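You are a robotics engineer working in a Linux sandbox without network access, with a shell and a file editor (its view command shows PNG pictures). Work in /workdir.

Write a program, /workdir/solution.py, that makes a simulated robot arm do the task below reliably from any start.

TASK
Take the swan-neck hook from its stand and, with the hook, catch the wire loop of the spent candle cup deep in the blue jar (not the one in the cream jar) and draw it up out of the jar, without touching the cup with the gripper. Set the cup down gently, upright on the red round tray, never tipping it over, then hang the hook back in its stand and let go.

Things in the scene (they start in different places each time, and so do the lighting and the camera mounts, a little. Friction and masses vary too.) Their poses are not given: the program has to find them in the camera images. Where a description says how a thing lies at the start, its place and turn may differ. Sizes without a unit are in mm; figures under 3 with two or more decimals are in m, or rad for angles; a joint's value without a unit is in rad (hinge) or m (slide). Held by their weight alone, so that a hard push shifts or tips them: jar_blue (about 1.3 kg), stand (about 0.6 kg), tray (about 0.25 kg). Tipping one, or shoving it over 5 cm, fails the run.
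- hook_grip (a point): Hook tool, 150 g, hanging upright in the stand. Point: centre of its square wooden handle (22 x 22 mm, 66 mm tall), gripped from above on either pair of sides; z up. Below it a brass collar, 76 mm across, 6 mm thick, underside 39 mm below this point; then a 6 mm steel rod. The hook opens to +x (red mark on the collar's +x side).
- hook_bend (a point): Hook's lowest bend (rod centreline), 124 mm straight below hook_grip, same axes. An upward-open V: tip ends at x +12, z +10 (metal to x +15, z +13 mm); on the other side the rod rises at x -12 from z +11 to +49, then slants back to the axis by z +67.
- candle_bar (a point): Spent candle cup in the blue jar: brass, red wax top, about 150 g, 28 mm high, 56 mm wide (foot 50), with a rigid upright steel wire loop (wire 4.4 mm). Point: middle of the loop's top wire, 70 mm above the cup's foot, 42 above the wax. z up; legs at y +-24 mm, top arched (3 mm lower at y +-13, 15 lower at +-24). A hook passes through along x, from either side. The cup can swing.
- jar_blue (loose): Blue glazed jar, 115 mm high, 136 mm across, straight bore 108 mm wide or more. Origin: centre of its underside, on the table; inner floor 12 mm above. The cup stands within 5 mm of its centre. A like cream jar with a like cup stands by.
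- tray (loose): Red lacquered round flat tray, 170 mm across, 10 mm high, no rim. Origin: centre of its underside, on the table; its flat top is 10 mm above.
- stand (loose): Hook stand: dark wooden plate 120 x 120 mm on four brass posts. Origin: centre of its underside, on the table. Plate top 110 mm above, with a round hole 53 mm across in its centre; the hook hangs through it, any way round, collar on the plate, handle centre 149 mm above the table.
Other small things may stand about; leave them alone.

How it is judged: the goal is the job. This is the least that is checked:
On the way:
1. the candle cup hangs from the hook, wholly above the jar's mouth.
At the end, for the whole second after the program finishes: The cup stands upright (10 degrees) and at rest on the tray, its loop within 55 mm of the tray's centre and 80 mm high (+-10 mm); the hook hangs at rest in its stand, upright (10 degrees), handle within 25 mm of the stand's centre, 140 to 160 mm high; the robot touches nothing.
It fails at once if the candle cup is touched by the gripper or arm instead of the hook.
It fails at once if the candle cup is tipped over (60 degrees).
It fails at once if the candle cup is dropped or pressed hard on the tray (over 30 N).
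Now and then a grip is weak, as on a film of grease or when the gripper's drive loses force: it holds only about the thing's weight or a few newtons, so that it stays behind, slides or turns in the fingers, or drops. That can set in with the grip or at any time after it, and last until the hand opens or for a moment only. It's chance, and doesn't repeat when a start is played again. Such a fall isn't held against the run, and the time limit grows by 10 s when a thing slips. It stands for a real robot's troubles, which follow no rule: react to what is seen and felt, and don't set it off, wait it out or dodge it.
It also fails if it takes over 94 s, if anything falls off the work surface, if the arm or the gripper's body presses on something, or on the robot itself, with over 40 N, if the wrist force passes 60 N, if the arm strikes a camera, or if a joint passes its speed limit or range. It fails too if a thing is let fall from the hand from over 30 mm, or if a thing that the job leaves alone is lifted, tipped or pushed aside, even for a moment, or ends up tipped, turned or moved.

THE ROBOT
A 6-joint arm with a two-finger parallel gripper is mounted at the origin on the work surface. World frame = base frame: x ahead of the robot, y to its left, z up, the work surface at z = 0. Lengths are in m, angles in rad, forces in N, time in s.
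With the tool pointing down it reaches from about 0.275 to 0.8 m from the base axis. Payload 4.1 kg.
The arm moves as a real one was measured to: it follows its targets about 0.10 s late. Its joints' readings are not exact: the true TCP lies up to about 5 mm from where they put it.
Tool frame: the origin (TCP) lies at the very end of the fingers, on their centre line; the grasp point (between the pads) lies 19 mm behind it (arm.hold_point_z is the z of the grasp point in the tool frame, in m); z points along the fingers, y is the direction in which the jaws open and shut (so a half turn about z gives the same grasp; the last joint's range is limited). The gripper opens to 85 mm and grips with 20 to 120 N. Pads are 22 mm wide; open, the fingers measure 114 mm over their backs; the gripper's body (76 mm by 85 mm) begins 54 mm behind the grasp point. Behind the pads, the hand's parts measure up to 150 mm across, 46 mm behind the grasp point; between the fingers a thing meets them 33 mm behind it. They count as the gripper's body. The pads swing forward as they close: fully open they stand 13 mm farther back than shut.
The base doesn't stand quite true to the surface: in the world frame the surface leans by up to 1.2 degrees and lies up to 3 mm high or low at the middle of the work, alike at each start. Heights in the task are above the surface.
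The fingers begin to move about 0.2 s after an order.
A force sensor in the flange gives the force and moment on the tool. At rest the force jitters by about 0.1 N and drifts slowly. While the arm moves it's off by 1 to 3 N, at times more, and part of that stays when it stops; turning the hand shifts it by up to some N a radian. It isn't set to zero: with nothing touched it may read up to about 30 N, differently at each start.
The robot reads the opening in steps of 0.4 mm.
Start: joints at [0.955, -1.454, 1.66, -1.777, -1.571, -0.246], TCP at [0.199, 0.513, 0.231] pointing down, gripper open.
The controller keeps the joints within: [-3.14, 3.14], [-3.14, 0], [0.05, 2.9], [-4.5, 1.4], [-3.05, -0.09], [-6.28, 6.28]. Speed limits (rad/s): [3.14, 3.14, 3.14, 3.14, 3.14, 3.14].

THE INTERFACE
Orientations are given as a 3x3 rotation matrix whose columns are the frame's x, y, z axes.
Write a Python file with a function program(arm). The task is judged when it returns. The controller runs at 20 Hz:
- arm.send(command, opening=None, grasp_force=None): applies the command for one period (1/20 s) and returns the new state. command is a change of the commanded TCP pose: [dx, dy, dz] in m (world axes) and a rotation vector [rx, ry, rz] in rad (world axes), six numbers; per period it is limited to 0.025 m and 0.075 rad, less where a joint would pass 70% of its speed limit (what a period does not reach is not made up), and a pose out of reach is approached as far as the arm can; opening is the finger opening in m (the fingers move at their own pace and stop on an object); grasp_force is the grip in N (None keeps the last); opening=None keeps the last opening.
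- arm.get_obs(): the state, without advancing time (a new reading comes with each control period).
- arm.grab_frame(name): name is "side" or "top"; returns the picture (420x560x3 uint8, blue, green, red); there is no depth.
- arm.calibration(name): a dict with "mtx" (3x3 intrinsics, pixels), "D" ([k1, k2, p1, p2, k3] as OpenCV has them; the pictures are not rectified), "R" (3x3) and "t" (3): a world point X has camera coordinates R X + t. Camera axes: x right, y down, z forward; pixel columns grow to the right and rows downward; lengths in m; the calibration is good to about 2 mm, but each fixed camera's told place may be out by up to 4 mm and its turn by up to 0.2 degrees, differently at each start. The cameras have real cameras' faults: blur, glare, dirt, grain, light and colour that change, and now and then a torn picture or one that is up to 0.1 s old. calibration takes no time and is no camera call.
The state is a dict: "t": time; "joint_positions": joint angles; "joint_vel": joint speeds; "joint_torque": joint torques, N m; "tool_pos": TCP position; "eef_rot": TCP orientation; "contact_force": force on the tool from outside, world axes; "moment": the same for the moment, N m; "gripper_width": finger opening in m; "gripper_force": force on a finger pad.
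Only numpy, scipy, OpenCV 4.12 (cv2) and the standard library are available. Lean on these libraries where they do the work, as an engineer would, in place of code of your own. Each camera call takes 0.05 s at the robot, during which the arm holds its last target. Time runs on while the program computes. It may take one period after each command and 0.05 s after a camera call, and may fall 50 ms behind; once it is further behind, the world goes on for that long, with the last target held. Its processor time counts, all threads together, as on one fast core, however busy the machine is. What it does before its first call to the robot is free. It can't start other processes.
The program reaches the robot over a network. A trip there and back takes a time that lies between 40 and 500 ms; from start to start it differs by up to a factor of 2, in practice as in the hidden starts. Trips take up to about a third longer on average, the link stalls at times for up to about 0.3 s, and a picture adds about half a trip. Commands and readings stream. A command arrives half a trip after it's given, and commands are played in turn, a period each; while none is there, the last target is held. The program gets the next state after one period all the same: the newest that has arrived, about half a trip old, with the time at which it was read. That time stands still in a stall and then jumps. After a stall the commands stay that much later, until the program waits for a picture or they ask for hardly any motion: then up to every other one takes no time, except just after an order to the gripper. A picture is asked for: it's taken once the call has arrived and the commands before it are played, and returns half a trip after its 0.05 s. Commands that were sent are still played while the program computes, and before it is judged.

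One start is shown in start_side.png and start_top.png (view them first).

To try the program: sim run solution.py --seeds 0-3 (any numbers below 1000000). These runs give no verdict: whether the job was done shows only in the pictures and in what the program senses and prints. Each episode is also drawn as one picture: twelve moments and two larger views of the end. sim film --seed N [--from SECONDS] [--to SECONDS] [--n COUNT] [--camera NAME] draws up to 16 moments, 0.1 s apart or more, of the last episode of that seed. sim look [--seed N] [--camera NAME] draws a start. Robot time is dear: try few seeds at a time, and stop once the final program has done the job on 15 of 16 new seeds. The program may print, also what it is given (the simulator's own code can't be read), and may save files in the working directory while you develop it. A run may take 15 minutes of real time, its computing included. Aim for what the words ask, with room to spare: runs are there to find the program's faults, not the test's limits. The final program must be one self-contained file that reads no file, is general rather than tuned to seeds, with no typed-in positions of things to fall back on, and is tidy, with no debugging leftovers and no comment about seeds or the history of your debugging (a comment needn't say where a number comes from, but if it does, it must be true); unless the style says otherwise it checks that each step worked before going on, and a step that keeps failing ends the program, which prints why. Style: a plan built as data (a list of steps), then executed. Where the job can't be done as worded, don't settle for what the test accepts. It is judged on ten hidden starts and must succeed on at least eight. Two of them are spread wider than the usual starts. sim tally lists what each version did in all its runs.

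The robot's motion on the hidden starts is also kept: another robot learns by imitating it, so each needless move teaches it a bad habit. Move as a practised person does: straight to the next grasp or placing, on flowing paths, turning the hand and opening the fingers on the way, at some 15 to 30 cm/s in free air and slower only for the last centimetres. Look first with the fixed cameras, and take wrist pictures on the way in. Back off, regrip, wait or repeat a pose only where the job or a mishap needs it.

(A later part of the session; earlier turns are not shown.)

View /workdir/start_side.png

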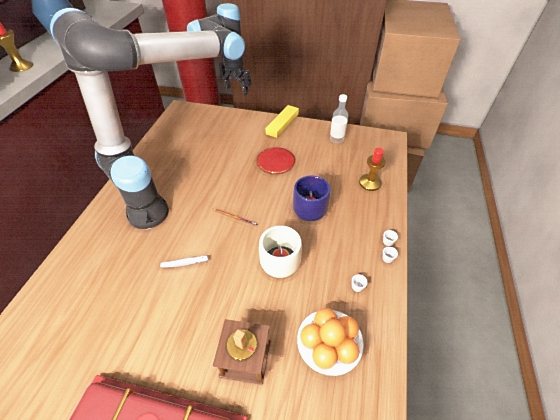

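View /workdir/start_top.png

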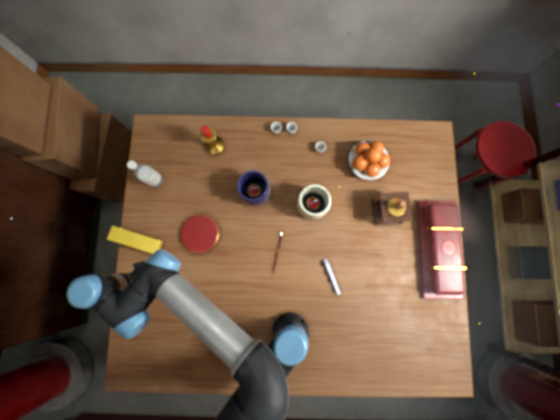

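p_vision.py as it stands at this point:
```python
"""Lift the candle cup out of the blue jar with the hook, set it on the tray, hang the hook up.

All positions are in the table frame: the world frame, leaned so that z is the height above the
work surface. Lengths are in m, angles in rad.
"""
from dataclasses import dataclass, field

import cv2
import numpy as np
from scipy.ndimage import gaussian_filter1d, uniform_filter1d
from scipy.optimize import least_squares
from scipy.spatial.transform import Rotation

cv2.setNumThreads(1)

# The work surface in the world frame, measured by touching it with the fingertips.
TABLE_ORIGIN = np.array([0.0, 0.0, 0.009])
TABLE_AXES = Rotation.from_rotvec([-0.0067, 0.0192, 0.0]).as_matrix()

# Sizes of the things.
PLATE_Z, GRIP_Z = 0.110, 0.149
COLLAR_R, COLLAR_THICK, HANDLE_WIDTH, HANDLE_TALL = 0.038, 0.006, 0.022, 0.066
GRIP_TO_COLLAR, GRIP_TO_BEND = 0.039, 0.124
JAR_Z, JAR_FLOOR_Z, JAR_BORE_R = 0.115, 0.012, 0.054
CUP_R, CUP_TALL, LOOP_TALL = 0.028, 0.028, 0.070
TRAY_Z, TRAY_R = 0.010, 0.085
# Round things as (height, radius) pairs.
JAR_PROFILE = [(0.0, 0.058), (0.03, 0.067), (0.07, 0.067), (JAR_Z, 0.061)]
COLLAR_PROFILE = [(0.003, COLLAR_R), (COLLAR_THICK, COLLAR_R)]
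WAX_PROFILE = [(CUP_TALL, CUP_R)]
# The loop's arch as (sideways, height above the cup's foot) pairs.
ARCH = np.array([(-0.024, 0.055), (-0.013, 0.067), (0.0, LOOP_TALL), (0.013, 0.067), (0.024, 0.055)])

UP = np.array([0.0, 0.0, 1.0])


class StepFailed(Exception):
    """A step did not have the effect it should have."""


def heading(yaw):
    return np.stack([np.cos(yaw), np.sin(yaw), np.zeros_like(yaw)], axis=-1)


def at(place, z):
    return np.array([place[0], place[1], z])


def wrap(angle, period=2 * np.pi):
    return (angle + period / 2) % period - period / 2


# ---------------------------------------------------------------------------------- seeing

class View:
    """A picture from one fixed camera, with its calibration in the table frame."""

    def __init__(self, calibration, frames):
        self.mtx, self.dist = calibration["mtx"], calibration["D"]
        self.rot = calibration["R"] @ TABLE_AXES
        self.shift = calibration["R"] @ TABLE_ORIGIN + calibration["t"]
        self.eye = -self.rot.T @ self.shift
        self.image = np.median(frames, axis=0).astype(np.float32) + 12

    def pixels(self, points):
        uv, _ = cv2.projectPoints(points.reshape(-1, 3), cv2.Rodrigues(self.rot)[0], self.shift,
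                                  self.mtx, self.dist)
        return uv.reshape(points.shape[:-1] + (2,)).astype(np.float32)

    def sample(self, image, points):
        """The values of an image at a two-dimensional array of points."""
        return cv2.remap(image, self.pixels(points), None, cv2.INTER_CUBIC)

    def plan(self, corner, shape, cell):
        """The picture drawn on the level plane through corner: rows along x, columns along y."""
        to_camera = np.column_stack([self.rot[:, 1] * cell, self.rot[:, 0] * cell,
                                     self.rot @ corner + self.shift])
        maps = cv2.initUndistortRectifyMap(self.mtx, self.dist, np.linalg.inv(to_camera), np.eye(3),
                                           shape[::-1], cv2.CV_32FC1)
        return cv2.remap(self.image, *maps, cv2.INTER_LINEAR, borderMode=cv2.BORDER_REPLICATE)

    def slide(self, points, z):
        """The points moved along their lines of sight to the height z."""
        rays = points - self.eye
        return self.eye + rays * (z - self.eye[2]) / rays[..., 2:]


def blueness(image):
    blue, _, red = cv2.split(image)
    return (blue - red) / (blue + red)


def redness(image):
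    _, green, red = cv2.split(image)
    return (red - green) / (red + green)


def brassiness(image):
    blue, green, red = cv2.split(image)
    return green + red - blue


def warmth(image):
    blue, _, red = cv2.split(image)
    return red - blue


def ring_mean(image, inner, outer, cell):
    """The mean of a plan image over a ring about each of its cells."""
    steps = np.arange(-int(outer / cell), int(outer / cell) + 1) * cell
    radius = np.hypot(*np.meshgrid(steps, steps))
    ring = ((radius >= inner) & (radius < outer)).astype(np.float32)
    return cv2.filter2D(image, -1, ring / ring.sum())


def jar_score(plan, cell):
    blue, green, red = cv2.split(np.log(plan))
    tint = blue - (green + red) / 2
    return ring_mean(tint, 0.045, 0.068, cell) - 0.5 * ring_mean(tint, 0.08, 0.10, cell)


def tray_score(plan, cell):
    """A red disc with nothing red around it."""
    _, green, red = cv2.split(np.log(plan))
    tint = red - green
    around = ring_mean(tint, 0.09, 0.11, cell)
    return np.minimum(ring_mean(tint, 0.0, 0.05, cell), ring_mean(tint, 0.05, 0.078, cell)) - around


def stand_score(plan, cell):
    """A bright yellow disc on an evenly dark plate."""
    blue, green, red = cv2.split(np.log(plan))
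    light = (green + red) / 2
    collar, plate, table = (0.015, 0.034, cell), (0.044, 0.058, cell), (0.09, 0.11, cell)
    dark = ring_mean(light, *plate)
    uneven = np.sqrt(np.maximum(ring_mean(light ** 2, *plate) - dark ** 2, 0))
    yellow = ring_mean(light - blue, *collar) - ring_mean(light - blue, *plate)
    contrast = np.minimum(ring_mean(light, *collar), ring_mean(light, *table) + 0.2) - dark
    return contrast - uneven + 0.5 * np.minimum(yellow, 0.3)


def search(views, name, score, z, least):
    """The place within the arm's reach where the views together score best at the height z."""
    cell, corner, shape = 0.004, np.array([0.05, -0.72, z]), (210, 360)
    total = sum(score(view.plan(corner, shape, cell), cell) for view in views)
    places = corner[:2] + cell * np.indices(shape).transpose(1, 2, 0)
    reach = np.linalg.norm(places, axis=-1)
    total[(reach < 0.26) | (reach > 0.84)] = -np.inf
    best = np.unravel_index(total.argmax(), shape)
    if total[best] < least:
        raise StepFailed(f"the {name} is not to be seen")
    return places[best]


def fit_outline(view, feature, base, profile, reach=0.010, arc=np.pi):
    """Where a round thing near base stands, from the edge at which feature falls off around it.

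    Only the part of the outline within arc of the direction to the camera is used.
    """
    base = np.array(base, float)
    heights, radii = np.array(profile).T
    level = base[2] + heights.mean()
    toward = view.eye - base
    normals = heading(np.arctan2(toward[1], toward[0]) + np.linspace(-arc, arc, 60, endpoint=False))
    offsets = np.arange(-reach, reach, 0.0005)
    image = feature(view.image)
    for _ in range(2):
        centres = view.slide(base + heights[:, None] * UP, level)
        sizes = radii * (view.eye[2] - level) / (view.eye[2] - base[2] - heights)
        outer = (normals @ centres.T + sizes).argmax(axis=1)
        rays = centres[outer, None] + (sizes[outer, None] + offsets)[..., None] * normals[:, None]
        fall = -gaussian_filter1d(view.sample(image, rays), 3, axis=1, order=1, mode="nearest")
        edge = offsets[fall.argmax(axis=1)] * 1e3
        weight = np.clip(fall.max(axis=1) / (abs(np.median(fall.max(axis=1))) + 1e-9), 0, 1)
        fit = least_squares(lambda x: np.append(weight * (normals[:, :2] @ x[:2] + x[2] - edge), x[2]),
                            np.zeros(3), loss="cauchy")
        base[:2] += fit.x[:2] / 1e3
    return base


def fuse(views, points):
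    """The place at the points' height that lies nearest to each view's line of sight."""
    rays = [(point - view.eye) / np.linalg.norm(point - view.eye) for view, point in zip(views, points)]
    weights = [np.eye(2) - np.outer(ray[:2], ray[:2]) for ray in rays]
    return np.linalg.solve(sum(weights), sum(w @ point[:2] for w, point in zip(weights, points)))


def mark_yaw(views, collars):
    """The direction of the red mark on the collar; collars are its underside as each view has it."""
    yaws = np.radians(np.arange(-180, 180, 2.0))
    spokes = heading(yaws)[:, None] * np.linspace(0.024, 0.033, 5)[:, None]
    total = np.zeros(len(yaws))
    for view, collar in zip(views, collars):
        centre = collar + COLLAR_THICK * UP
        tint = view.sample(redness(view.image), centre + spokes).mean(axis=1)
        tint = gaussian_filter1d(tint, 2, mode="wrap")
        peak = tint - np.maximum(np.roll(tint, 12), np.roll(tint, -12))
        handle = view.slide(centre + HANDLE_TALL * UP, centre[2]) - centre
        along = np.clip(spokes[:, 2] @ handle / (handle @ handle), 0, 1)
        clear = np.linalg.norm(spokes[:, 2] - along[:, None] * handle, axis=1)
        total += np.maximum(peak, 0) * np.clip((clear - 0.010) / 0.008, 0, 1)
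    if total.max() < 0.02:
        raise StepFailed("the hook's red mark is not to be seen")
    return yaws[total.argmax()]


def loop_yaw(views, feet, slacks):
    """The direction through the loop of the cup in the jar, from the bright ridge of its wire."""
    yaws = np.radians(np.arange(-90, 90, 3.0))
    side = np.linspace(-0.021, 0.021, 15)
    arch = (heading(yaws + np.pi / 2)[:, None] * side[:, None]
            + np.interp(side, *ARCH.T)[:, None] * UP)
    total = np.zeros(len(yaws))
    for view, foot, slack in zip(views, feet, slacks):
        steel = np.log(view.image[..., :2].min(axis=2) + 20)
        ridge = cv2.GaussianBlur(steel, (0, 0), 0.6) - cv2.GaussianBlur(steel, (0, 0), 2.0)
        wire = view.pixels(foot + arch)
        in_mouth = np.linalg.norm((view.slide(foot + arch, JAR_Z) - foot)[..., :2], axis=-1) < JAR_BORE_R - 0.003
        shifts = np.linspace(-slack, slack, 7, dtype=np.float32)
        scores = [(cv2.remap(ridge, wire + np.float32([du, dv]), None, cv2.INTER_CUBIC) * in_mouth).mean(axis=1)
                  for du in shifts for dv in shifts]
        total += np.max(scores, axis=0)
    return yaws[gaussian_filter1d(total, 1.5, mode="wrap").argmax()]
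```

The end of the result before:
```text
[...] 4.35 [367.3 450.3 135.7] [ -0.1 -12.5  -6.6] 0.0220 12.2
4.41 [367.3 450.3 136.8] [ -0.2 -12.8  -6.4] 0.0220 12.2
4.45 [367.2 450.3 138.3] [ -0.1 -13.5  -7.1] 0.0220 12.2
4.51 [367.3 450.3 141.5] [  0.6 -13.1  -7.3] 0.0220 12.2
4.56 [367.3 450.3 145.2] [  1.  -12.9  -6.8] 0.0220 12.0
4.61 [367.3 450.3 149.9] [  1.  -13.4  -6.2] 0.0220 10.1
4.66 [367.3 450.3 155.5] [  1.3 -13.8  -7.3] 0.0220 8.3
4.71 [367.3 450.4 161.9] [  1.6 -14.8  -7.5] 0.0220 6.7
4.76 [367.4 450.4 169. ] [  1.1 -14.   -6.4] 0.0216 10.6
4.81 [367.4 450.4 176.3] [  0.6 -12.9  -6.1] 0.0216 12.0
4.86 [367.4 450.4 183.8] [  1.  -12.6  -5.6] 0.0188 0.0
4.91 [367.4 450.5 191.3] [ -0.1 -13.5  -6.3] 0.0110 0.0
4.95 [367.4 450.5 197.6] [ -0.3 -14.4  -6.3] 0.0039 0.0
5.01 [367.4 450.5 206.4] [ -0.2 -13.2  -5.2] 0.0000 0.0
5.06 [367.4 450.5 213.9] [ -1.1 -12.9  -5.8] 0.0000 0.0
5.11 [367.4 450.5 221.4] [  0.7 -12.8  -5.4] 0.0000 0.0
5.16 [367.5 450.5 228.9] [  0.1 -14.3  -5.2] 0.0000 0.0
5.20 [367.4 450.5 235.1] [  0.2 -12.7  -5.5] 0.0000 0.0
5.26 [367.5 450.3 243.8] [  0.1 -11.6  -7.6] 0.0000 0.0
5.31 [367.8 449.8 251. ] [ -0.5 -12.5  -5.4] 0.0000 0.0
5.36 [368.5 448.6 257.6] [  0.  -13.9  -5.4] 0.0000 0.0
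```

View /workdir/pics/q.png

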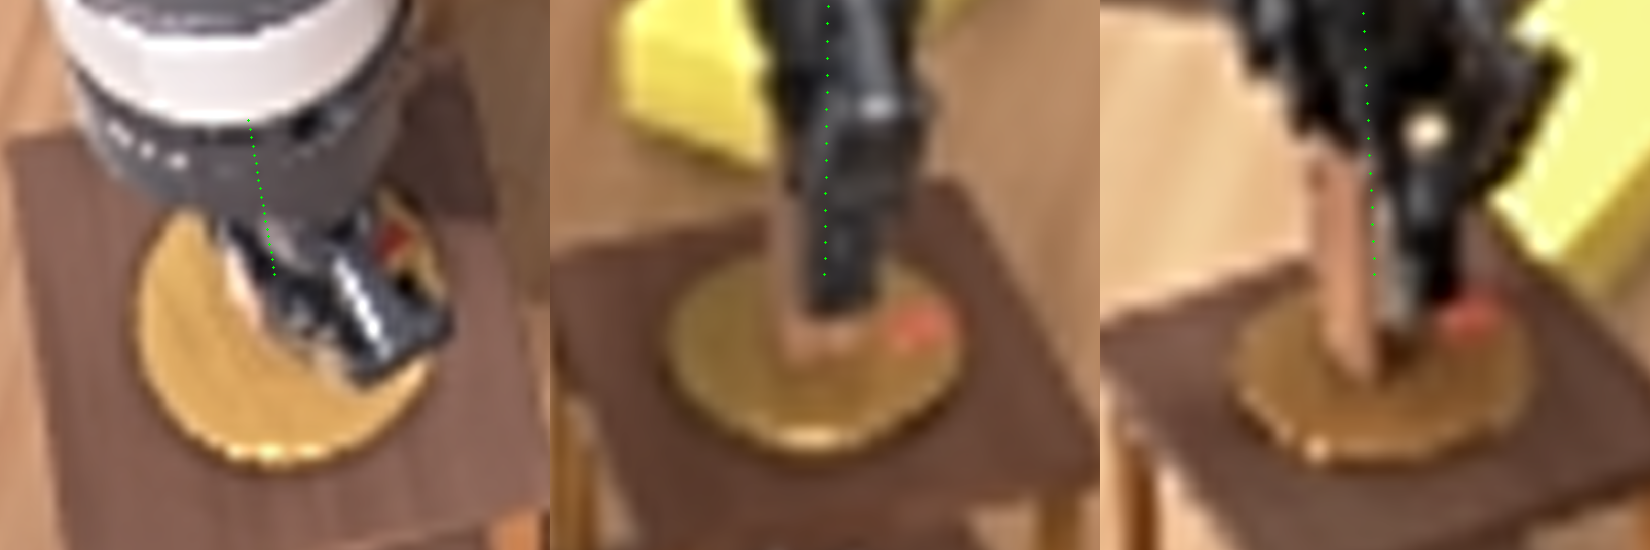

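```bash
cd /workdir; python3 - <<'E'
s=open('p_vision.py').read()
s=s.replace("from dataclasses import dataclass, field\n","from collections import Counter, deque\nfrom dataclasses import dataclass\n")
s=s[:s.index("def loop_yaw")]+'''def fit_loop(views, feet, slacks):
    """The direction through the loop in the jar and each view's place of the cup, from the wire's shine.

    A view's cup may lie up to its slack away from the foot given for it.
    """
    yaws = np.radians(np.arange(-90, 90, 3.0))
    side = np.linspace(-0.021, 0.021, 15)
    arch = heading(yaws + np.pi / 2)[:, None] * side[:, None] + np.interp(side, *ARCH.T)[:, None] * UP
    grid = np.array([(x, y, 0) for x in np.linspace(-1, 1, 9) for y in np.linspace(-1, 1, 9)
                     if np.hypot(x, y) <= 1])
    scores = []
    for view, foot, slack in zip(views, feet, slacks):
        steel = np.log(view.image[..., :2].min(axis=2) + 20)
        ridge = cv2.GaussianBlur(steel, (0, 0), 0.6) - cv2.GaussianBlur(steel, (0, 0), 2.0)
        wire = view.pixels(foot + arch)
        in_mouth = np.linalg.norm((view.slide(foot + arch, JAR_Z) - foot)[..., :2], axis=-1) < JAR_BORE_R - 0.003
        shifts = view.pixels(foot + slack * grid) - view.pixels(foot)
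        scores.append(np.array([(cv2.remap(ridge, wire + shift, None, cv2.INTER_CUBIC) * in_mouth).mean(axis=1)
                                for shift in shifts]))
    best = gaussian_filter1d(sum(score.max(axis=0) for score in scores), 1.5, mode="wrap").argmax()
    return yaws[best], [foot + slack * grid[score[:, best].argmax()]
                        for foot, slack, score in zip(feet, slacks, scores)]


def tints(view):
    """How yellow and how red each pixel is, whatever its brightness."""
    blue, green, red = cv2.split(np.log(cv2.GaussianBlur(view.image, (0, 0), 0.6)))
    return cv2.merge([green - blue, red - green])


def sweep(view, image, points, shifts):
    """The values of an image at the points, one row for each small shift of them all."""
    centre = points.mean(axis=0)
    moved = view.pixels(centre + shifts) - view.pixels(centre)
    return cv2.remap(image, view.pixels(points)[None] + moved[:, None], None, cv2.INTER_LINEAR)


def toward_camera(view, point, angles):
    """Level unit vectors at the angles from the direction in which the camera lies."""
    return heading(np.arctan2(*(view.eye - point)[1::-1]) + angles)


def find_held_collar(view, collar):
    """How far the collar is from where it should be, across the view and downward; None if not seen."""
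    across = toward_camera(view, collar, np.pi / 2)
    shifts = np.array([side * across - drop * UP for side in np.arange(-0.014, 0.0141, 0.001)
                       for drop in np.arange(-0.012, 0.056, 0.0015)])
    spokes = toward_camera(view, collar, np.linspace(-2.0, 2.0, 31))
    image, rim = tints(view), collar + 0.003 * UP
    inside = sweep(view, image, rim + (COLLAR_R - 0.005) * spokes, shifts)
    outside = sweep(view, image, rim + (COLLAR_R + 0.005) * spokes, shifts)
    yellower, redder = (inside - outside).transpose(2, 0, 1)
    score = np.tanh((yellower + 0.5 * abs(redder)) / 0.3).mean(axis=1)
    print("collar", (shifts[score.argmax()] * 1e3).round(1), score.max())
    return shifts[score.argmax()] if score.max() > 0.25 else None


def find_cup(view, foot, reach):
    """The place within reach of foot where red wax lies in a brass cup; None if there is none."""
    steps = np.arange(-reach, reach, 0.002)
    shifts = np.array([(x, y, 0) for x in steps for y in steps if np.hypot(x, y) <= reach])
    top = foot + CUP_TALL * UP
    wax = top + 0.014 * heading(np.linspace(0, 2 * np.pi, 12, endpoint=False))
    wall = top - 0.010 * UP + (CUP_R - 0.001) * toward_camera(view, foot, np.linspace(-1.3, 1.3, 12))
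    image = tints(view)
    yellower, redder = (sweep(view, image, wall, shifts).mean(axis=1) - sweep(view, image, wax, shifts).mean(axis=1)).T
    score = np.minimum(yellower, -redder)
    print("cup", (shifts[score.argmax()] * 1e3).round(1), score.max())
    return foot + shifts[score.argmax()] if score.max() > 0.08 else None
'''
open('p_vision.py','w').write(s)
E
cat > p_act.py <<'E'


# ---------------------------------------------------------------------------------- moving

PERIOD = 0.05
FAST, BRISK, CAREFUL, GENTLE = 0.28, 0.16, 0.06, 0.04     # m/s
TURN_RATE = 1.2                                           # rad/s
GRIP_FORCE, HARD_GRIP_FORCE, BUMP_FORCE = 30.0, 120.0, 9.0
OPENING = 0.060
# Paths are averaged over the period of the hanging cup, which rounds their corners and keeps it from swinging.
BLEND = np.convolve(np.ones(10), np.ones(3)) / 30


class Bump(StepFailed):
    """The hand or the hook ran into something."""


class HookLost(StepFailed):
    """The hook is no longer between the fingers."""


class Hand:
    """Streams blended straight moves to the arm, feeling for bumps and watching the grip.

    A pose is the grasp point followed by the hand's yaw, pitch and roll from pointing down.
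    One move flows into the next; rest() ends the motion.
    """

    def __init__(self, arm):
        self.arm = arm
        self.state = arm.get_obs()
        self.sent = self.measured()
        self.path = deque([self.sent] * len(BLEND), maxlen=len(BLEND))
        self.forces = deque([self.state["contact_force"]], maxlen=20)
        self.opening, self.grip_force = None, GRIP_FORCE
        self.holding = self.faltered = False

    @property
    def goal(self):
        return self.path[-1]

    def measured(self):
        axes = TABLE_AXES.T @ self.state["eef_rot"]
        point = TABLE_AXES.T @ (self.state["tool_pos"] - TABLE_ORIGIN) + self.arm.hold_point_z * axes[:, 2]
        return np.append(point, Rotation.from_matrix(axes * [1, -1, -1]).as_euler("ZYX"))

    def tool(self, pose):
        """The TCP's position and orientation in the world frame."""
        axes = TABLE_AXES @ Rotation.from_euler("ZYX", pose[3:]).as_matrix() * [1, -1, -1]
        return TABLE_AXES @ pose[:3] + TABLE_ORIGIN - self.arm.hold_point_z * axes[:, 2], Rotation.from_matrix(axes)

    def send(self, pose):
        (old_point, old_turn), (point, turn) = self.tool(self.sent), self.tool(pose)
        command = np.append(point - old_point, (turn * old_turn.inv()).as_rotvec())
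        self.state = self.arm.send(command, self.opening, self.grip_force)
        self.sent = pose
        self.forces.append(self.state["contact_force"])

    def advance(self, pose):
        self.path.append(pose)
        self.send(BLEND @ np.array(self.path))
        push = self.forces[-1] - np.median(self.forces, axis=0)
        if np.linalg.norm(push) > BUMP_FORCE:
            self.give_way(push)
            raise Bump(f"felt a push of {np.linalg.norm(push):.0f} N")
        if self.holding:
            self.watch_grip()

    def give_way(self, push):
        """Drop the motion and go back to just short of where the push was felt."""
        back = self.sent.copy()
        back[:3] = self.measured()[:3] + 0.002 * push / np.linalg.norm(push)
        for pose in np.linspace(self.sent, back, 4)[1:]:
            self.send(pose)
        self.path.extend([back] * len(BLEND))
        for _ in range(6):
            self.send(back)

    def watch_grip(self):
        if self.state["gripper_width"] < HANDLE_WIDTH - 0.008:
            self.holding = False
            raise HookLost("the hook slipped out of the fingers")
        if self.state["gripper_force"] < 0.7 * GRIP_FORCE:
            self.faltered, self.grip_force = True, HARD_GRIP_FORCE

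    def move(self, point, speed, yaw=None, lean=(0.0, 0.0)):
        start = self.goal
        end = np.array([*point, start[3] if yaw is None else yaw, *lean])
        time = max(np.linalg.norm(end[:3] - start[:3]) / speed, np.linalg.norm(end[3:] - start[3:]) / TURN_RATE)
        for pose in np.linspace(start, end, int(np.ceil(time / PERIOD - 0.2)) + 1)[1:]:
            self.advance(pose)

    def travel(self, point, speed, yaw):
        """Move in free air, bowing outward where the straight way would pass close to the base."""
        start = self.goal
        line = np.linspace(start[:3], point, 21)
        radii = np.linalg.norm(line[:, :2], axis=1)
        nearest = radii.argmin()
        if 3 < nearest < 17 and radii[nearest] < 0.33:
            via = at(line[nearest] * 0.33 / radii[nearest], line[nearest, 2])
            self.move(via, speed, start[3] + (yaw - start[3]) * nearest / 20)
        self.move(point, speed, yaw)

    def rest(self):
        while np.ptp(self.path, axis=0).max() > 0:
            self.advance(self.goal)

    def weight(self):
        """The downward pull on the wrist over the last half second, with the sensor's offset."""
        return -np.mean(list(self.forces)[-10:], axis=0)[2]

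    def grip(self):
        self.opening, self.grip_force, self.faltered = 0.0, GRIP_FORCE, False
        self.rest()
        widths = deque(maxlen=3)
        for _ in range(30):
            self.send(self.sent)
            widths.append(self.state["gripper_width"])
            if len(widths) == 3 and np.ptp(widths) < 0.001 and widths[-1] < OPENING - 0.01:
                break
        self.holding = abs(widths[-1] - HANDLE_WIDTH) < 0.003
        if not self.holding:
            raise StepFailed(f"the fingers shut to {widths[-1] * 1e3:.0f} mm, not on the handle's sides")

    def release(self):
        self.rest()
        self.opening, self.holding = OPENING, False
        for _ in range(30):
            self.send(self.sent)
            if self.state["gripper_width"] > OPENING - 0.015:
                return
        raise StepFailed("the fingers did not open")

    def look(self, camera, count=1):
        self.rest()
        return View(self.arm.calibration(camera), [self.arm.grab_frame(camera) for _ in range(count)])


# ---------------------------------------------------------------------------------- the job

GRASP_HIGH = 0.005        # the grasp point's height above the handle's centre
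CLEAR_Z = 0.240           # the empty hand's height over everything on its way
TRAVEL_Z = 0.170          # the bend's height over the jars and the stand
CARRY_Z = 0.215           # the same with the cup hanging from it
THREAD_Z = 0.042          # the bend's height above the cup's foot when it passes through the loop
HANG_Z = 0.063            # the same when the cup hangs from it
STAND_OFF = 0.028         # the bend's distance from the loop when the hook is beside it


class Job:
    """What is known of the scene, and the steps that act on it."""

    def __init__(self, arm):
        self.hand = Hand(arm)
        self.cup_is = "in the jar"
        self.drop = 0.0

    def bend_at(self, place, z):
        """The grasp point that puts the hook's bend at the place and the height z."""
        return at(place, z + GRIP_TO_BEND + GRASP_HIGH + self.drop)

    def survey(self):
        views = side, top = [self.hand.look(camera, 3) for camera in ("side", "top")]
        self.tray = search(views, "tray", tray_score, TRAY_Z, 0.15)
        stand = search(views, "hook in its stand", stand_score, PLATE_Z, 0.1)
        collars = [fit_outline(view, brassiness, at(stand, PLATE_Z), COLLAR_PROFILE) for view in views]
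        self.stand, self.hook_yaw = fuse(views, collars), mark_yaw(views, collars)
        jar = search(views, "blue jar", jar_score, JAR_Z, 0.2)
        feet = [at(fit_outline(side, blueness, at(jar, 0.0), JAR_PROFILE, 0.014), JAR_FLOOR_Z),
                fit_outline(top, warmth, at(jar, JAR_FLOOR_Z), WAX_PROFILE, 0.014)]
        self.loop_yaw, feet = fit_loop(views, feet, [0.006, 0.001])
        self.cup = fuse(views, feet)
        self.side_error = collars[0] - at(self.stand, PLATE_Z)
        self.hand.arm.note('scene', dict(st=self.stand, cup=self.cup, tr=self.tray, my=self.hook_yaw, ly=self.loop_yaw, col=collars, feet=feet))

    def take_hook(self):
        hand = self.hand
        self.grip_yaw = hand.goal[3] + wrap(self.hook_yaw - hand.goal[3], np.pi)
        self.drop = 0.0
        hand.opening = OPENING
        if np.linalg.norm(hand.goal[:2] - self.stand) > 0.015:
            hand.travel(at(self.stand, CLEAR_Z + 0.01), FAST, self.grip_yaw)
            hand.move(at(self.stand, GRIP_Z + 0.03), BRISK)
        hand.move(at(self.stand, GRIP_Z + GRASP_HIGH), CAREFUL, self.grip_yaw)
        hand.grip()

    def collar(self):
        return self.hand.sent[:3] - (GRIP_TO_COLLAR + GRASP_HIGH) * UP + self.side_error

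    def carry_hook_to_jar(self):
        hand = self.hand
        turn = wrap(self.loop_yaw - self.hook_yaw, np.pi)
        self.through = heading(self.hook_yaw + turn)[:2]
        beside = self.cup - STAND_OFF * self.through
        hand.move(self.bend_at(self.stand, TRAVEL_Z - 0.01), BRISK)
        hand.travel(self.bend_at(beside, TRAVEL_Z), FAST, self.grip_yaw + turn)
        hand.move(self.bend_at(beside, JAR_Z + 0.02), BRISK)
        find_held_collar(hand.look("side"), self.collar())

    def lift_cup(self):
        hand, foot = self.hand, JAR_FLOOR_Z
        beside = self.cup - STAND_OFF * self.through
        hand.move(self.bend_at(beside, foot + THREAD_Z + 0.02), 0.12)
        hand.move(self.bend_at(beside, foot + THREAD_Z), CAREFUL)
        hand.move(self.bend_at(self.cup + 0.004 * self.through, foot + THREAD_Z), 0.05)
        hand.move(self.bend_at(self.cup, foot + HANG_Z + 0.01), CAREFUL)
        hand.move(self.bend_at(self.cup, CARRY_Z), BRISK)
        view = hand.look("side")
        find_held_collar(view, self.collar())
        find_cup(view, at(self.cup, CARRY_Z - HANG_Z) + self.side_error, 0.02)

    def set_cup_down(self):
        hand = self.hand
        hand.travel(self.bend_at(self.tray, CARRY_Z), 0.25, hand.goal[3])
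        hand.move(self.bend_at(self.tray, TRAY_Z + HANG_Z + 0.025), BRISK)
        hand.move(self.bend_at(self.tray, TRAY_Z + HANG_Z), GENTLE)
        loaded = hand.weight()
        hand.move(self.bend_at(self.tray, TRAY_Z + THREAD_Z), GENTLE)
        beside = self.tray - (STAND_OFF + 0.01) * self.through
        hand.move(self.bend_at(beside, TRAY_Z + THREAD_Z), CAREFUL)
        hand.move(self.bend_at(beside, TRAVEL_Z), BRISK)
        print("lighter by", loaded - hand.weight())

    def hang_hook(self):
        hand, seat = self.hand, GRIP_Z - GRIP_TO_BEND
        hand.travel(self.bend_at(self.stand, TRAVEL_Z), FAST, self.grip_yaw)
        hand.move(self.bend_at(self.stand, seat + 0.02), 0.13)
        hand.move(self.bend_at(self.stand, seat + 0.002), GENTLE)
        hand.release()
        hand.move(at(self.stand, CLEAR_Z + 0.02), BRISK)
        for camera in ("side", "top"):
            find_cup(hand.look(camera), at(self.tray, TRAY_Z), 0.05)


def program(arm):
    job = Job(arm)
    try:
        for step in (job.survey, job.take_hook, job.carry_hook_to_jar, job.lift_cup, job.set_cup_down, job.hang_hook):
            arm.note(step.__name__)
            step()
    except StepFailed as trouble:
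        print(step.__name__, trouble)
        job.hand.holding = False
        job.hand.move(at(job.hand.goal, 0.35), BRISK)
        job.hand.look("side", 2), job.hand.look("top", 2)
E
cat >> p_log.py <<'E'
        S=[e[3] for e in r.log if e[0]=='send']; out=[];last=None
        for s in S:
            k=(s['gripper_force'],s['gripper_width']*1e3)
            if (last is None or abs(k[0]-last)>3): out.append('%.2f:%.0fN/%.0f'%(s['t'],*k)); last=k[0]
        print(' '.join(out)); print([(e[1],round(e[3],1)) for e in r.log if e[0]=='note'])
E
cat > mk.sh <<'E'
cat p_vision.py p_act.py p_log.py > trial.py
E
sh mk.sh; time sim run trial.py --seeds 3-10
```

```text
seed 3: ran (10.38 s, 0.18 s of it while the program computed)
  peaks (forces smoothed over 0.04 s; joint_speed as a share of its limit): {'wrist_N': 20.22, 'joint_speed': 0.27}
  printed:
    carry_hook_to_jar felt a push of 20 N
    runs/005.pkl
    1.27:0N/85 5.92:31N/22
    [('survey', 0.0), ('scene', 1.2), ('take_hook', 1.2), ('carry_hook_to_jar', 6.0)]
seed 4: ran (10.25 s, 0.16 s of it while the program computed)
  peaks (forces smoothed over 0.04 s; joint_speed as a share of its limit): {'wrist_N': 18.6, 'joint_speed': 0.27}
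  printed:
    carry_hook_to_jar felt a push of 18 N
    runs/004.pkl
    1.04:0N/85 5.98:10N/22 6.04:31N/22
    [('survey', 0.0), ('scene', 1.0), ('take_hook', 1.0), ('carry_hook_to_jar', 6.1)]
seed 5: ran (23.98 s, 0.16 s of it while the program computed)
  peaks (forces smoothed over 0.04 s; joint_speed as a share of its limit): {'wrist_N': 22.58, 'joint_speed': 0.47}
  printed:
    collar [ 0.9  0.4 -9. ] 0.5321044
    collar [ -1.9  -0.7 -13.5] 0.4050495
    cup [-6. -2.  0.] 0.23490907
    lighter by 0.7274655619201624
    cup [-2.  8.  0.] 0.21864468
    cup [ 2. -2.  0.] 0.2609607
    runs/008.pkl
    1.06:0N/85 5.46:31N/22 5.86:26N/22 10.54:32N/22 20.68:35N/22 20.88:0N/23
    [('survey', 0.0), ('scene', 1.0), ('take_hook', 1.0), ('carry_hook_to_jar', 5.6), ('lift_cup', 8.2), ('set_cup_down', 11.8), ('hang_hook', 16.5)]
seed 6: ran (10.17 s, 0.14 s of it while the program computed)
  peaks (forces smoothed over 0.04 s; joint_speed as a share of its limit): {'wrist_N': 15.35, 'joint_speed': 0.4}
  printed:
    take_hook felt a push of 12 N
    runs/003.pkl
    1.13:0N/85 5.98:29N/22
    [('survey', 0.0), ('scene', 1.1), ('take_hook', 1.1)]
seed 7: ran (10.06 s, 0.16 s of it while the program computed)
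  peaks (forces smoothed over 0.04 s; joint_speed as a share of its limit): {'wrist_N': 15.43, 'joint_speed': 0.27}
  printed:
    take_hook felt a push of 12 N
    runs/006.pkl
    0.99:0N/85 5.99:30N/22
    [('survey', 0.0), ('scene', 0.9), ('take_hook', 0.9)]
seed 8: ran (10.52 s, 0.16 s of it while the program computed)
  peaks (forces smoothed over 0.04 s; joint_speed as a share of its limit): {'wrist_N': 17.41, 'joint_speed': 0.39}
  printed:
    carry_hook_to_jar felt a push of 18 N
    runs/007.pkl
    1.26:0N/85 6.06:29N/22
    [('survey', 0.0), ('scene', 1.2), ('take_hook', 1.2), ('carry_hook_to_jar', 6.2)]
seed 9: ran (10.29 s, 0.15 s of it while the program computed)
  peaks (forces smoothed over 0.04 s; joint_speed as a share of its limit): {'wrist_N': 16.56, 'joint_speed': 0.25}
  printed:
    carry_hook_to_jar felt a push of 16 N
    runs/009.pkl
    1.20:0N/85 5.90:30N/22
    [('survey', 0.0), ('scene', 1.1), ('take_hook', 1.1), ('carry_hook_to_jar', 6.0)]
seed 10: ran (9.97 s, 0.15 s of it while the program computed)
  peaks (forces smoothed over 0.04 s; joint_speed as a share of its limit): {'wrist_N': 16.89, 'joint_speed': 0.26}
  printed:
    carry_hook_to_jar felt a push of 17 N
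    runs/010.pkl
    0.91:0N/85 5.76:29N/22
    [('survey', 0.0), ('scene', 0.9), ('take_hook', 0.9), ('carry_hook_to_jar', 5.9)]
seed 3 drawn, picture: /workdir/pics/film_32_3.png
seed 4 drawn, picture: /workdir/pics/film_32_4.png
seed 5 drawn, picture: /workdir/pics/film_32_5.png
seed 6 drawn, picture: /workdir/pics/film_32_6.png
seed 7 drawn, picture: /workdir/pics/film_32_7.png
seed 8 drawn, picture: /workdir/pics/film_32_8.png
seed 9 drawn, picture: /workdir/pics/film_32_9.png
seed 10 drawn, picture: /workdir/pics/film_32_10.png
8 run

real	0m47.850s
user	0m0.033s
sys	0m0.000s
```

```bash
cd /workdir; python3 - <<'E'
s=open('p_act.py').read()
s=s.replace('''        self.opening, self.grip_force, self.faltered = 0.0, GRIP_FORCE, False
        self.rest()
''','''        self.rest()
        self.opening, self.grip_force, self.faltered = 0.0, GRIP_FORCE, False
''')
open('p_act.py','w').write(s)
E
sh mk.sh; sim run trial.py --seeds 3-10 | grep -v -e drawn -e printed -e survey
```

```text
seed 3: ran (26.0 s, 0.15 s of it while the program computed)
  peaks (forces smoothed over 0.04 s; joint_speed as a share of its limit): {'wrist_N': 3.58, 'joint_speed': 0.27}
    collar [ -0.   -0.  -10.5] 0.7934649
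    collar [  1.    0.2 -12. ] 0.7407362
    cup [-0. -6.  0.] 0.36927637
    lighter by 1.8767220467258512
    cup [2. 4. 0.] 0.15466559
    cup [ 6. -2.  0.] 0.18722752
    runs/011.pkl
    1.24:0N/85 6.44:30N/22 22.89:1N/22
seed 4: ran (26.46 s, 0.15 s of it while the program computed)
  peaks (forces smoothed over 0.04 s; joint_speed as a share of its limit): {'wrist_N': 3.06, 'joint_speed': 0.27}
    collar [ 4.   0.5 -6. ] 0.938528
    collar [ 1.   0.1 -7.5] 0.63657236
    cup [ 4. -0.  0.] 0.25958976
    lighter by 0.6816101684093194
    cup [-16.  -2.   0.] 0.12108219
    cup [ 8. -2.  0.] 0.28626412
    runs/012.pkl
    1.03:0N/85 6.48:10N/22 6.53:31N/22 23.50:0N/26
seed 5: ran (24.32 s, 0.14 s of it while the program computed)
  peaks (forces smoothed over 0.04 s; joint_speed as a share of its limit): {'wrist_N': 12.53, 'joint_speed': 0.47}
    collar [-0. -0. -9.] 0.49689865
    collar [ -1.9  -0.7 -12. ] 0.39618644
    cup [-0. -2.  0.] 0.22674698
    lighter by 0.9325681422292336
    cup [-2.  8.  0.] 0.1469996
    cup [ 2. -2.  0.] 0.21275309
    runs/013.pkl
    1.04:0N/85 5.89:29N/22 8.29:24N/22 10.93:32N/22 21.29:0N/24
seed 6: ran (27.77 s, 0.14 s of it while the program computed)
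  peaks (forces smoothed over 0.04 s; joint_speed as a share of its limit): {'wrist_N': 3.55, 'joint_speed': 0.4}
    collar [-1.9 -0.6 -7.5] 0.76124626
    collar [-2.9 -0.8 -6. ] 0.6686514
    cup [-0. -4.  0.] 0.27286002
    lighter by 0.7650062158734121
    cup [12. 10.  0.] 0.16014647
    cup [ 2. -2.  0.] 0.27876174
    runs/014.pkl
    1.13:0N/85 6.53:30N/22 24.67:0N/26
seed 7: ran (27.92 s, 0.13 s of it while the program computed)
  peaks (forces smoothed over 0.04 s; joint_speed as a share of its limit): {'wrist_N': 3.55, 'joint_speed': 0.27}
    collar [ 1.   0.2 -4.5] 0.82540303
    collar [-0.  -0.  -4.5] 0.7633065
    cup [ 2. -2.  0.] 0.25073475
    lighter by 0.5855399389155922
    cup [ 2. 10.  0.] 0.09157038
    cup [4. 0. 0.] 0.32311907
    runs/016.pkl
    0.97:0N/85 6.52:30N/22 24.89:0N/23
seed 8: ran (25.26 s, 0.15 s of it while the program computed)
  peaks (forces smoothed over 0.04 s; joint_speed as a share of its limit): {'wrist_N': 4.49, 'joint_speed': 0.39}
    collar [ -2.9  -0.8 -10.5] 0.7360788
    collar [ -2.9  -0.7 -12. ] 0.6767672
    cup [-2. -6.  0.] 0.26606798
    lighter by 1.4072180132288716
    cup [-2.  2.  0.] 0.16146779
    cup [2. 0. 0.] 0.29931015
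    runs/015.pkl
    1.25:0N/85 6.55:11N/22 6.60:30N/22 22.14:0N/27
seed 9: ran (26.51 s, 0.15 s of it while the program computed)
  peaks (forces smoothed over 0.04 s; joint_speed as a share of its limit): {'wrist_N': 3.68, 'joint_speed': 0.45}
    collar [  2.    0.3 -10.5] 0.747829
    collar [ 2.   0.2 -9. ] 0.67594016
    cup [-0. -2.  0.] 0.22575323
    lighter by 1.4346819374484046
    cup [-28.  -4.   0.] 0.042119138
    cup [14.  0.  0.] 0.19708404
    runs/017.pkl
    1.20:0N/85 6.45:30N/22 23.41:8N/22 23.46:0N/29
seed 10: ran (25.68 s, 0.14 s of it while the program computed)
  peaks (forces smoothed over 0.04 s; joint_speed as a share of its limit): {'wrist_N': 3.22, 'joint_speed': 0.26}
    collar [ 0.9  0.5 -1.5] 0.7225212
    collar [ 0.9  0.5 -4.5] 0.5940655
    cup [-2.  2.  0.] 0.20310159
    lighter by 0.7212323640815441
    cup [ 4. 12.  0.] 0.1437782
    cup [ 8. -2.  0.] 0.24871087
    runs/018.pkl
    0.91:0N/85 6.25:10N/22 6.30:31N/22 22.74:0N/26
8 run
```

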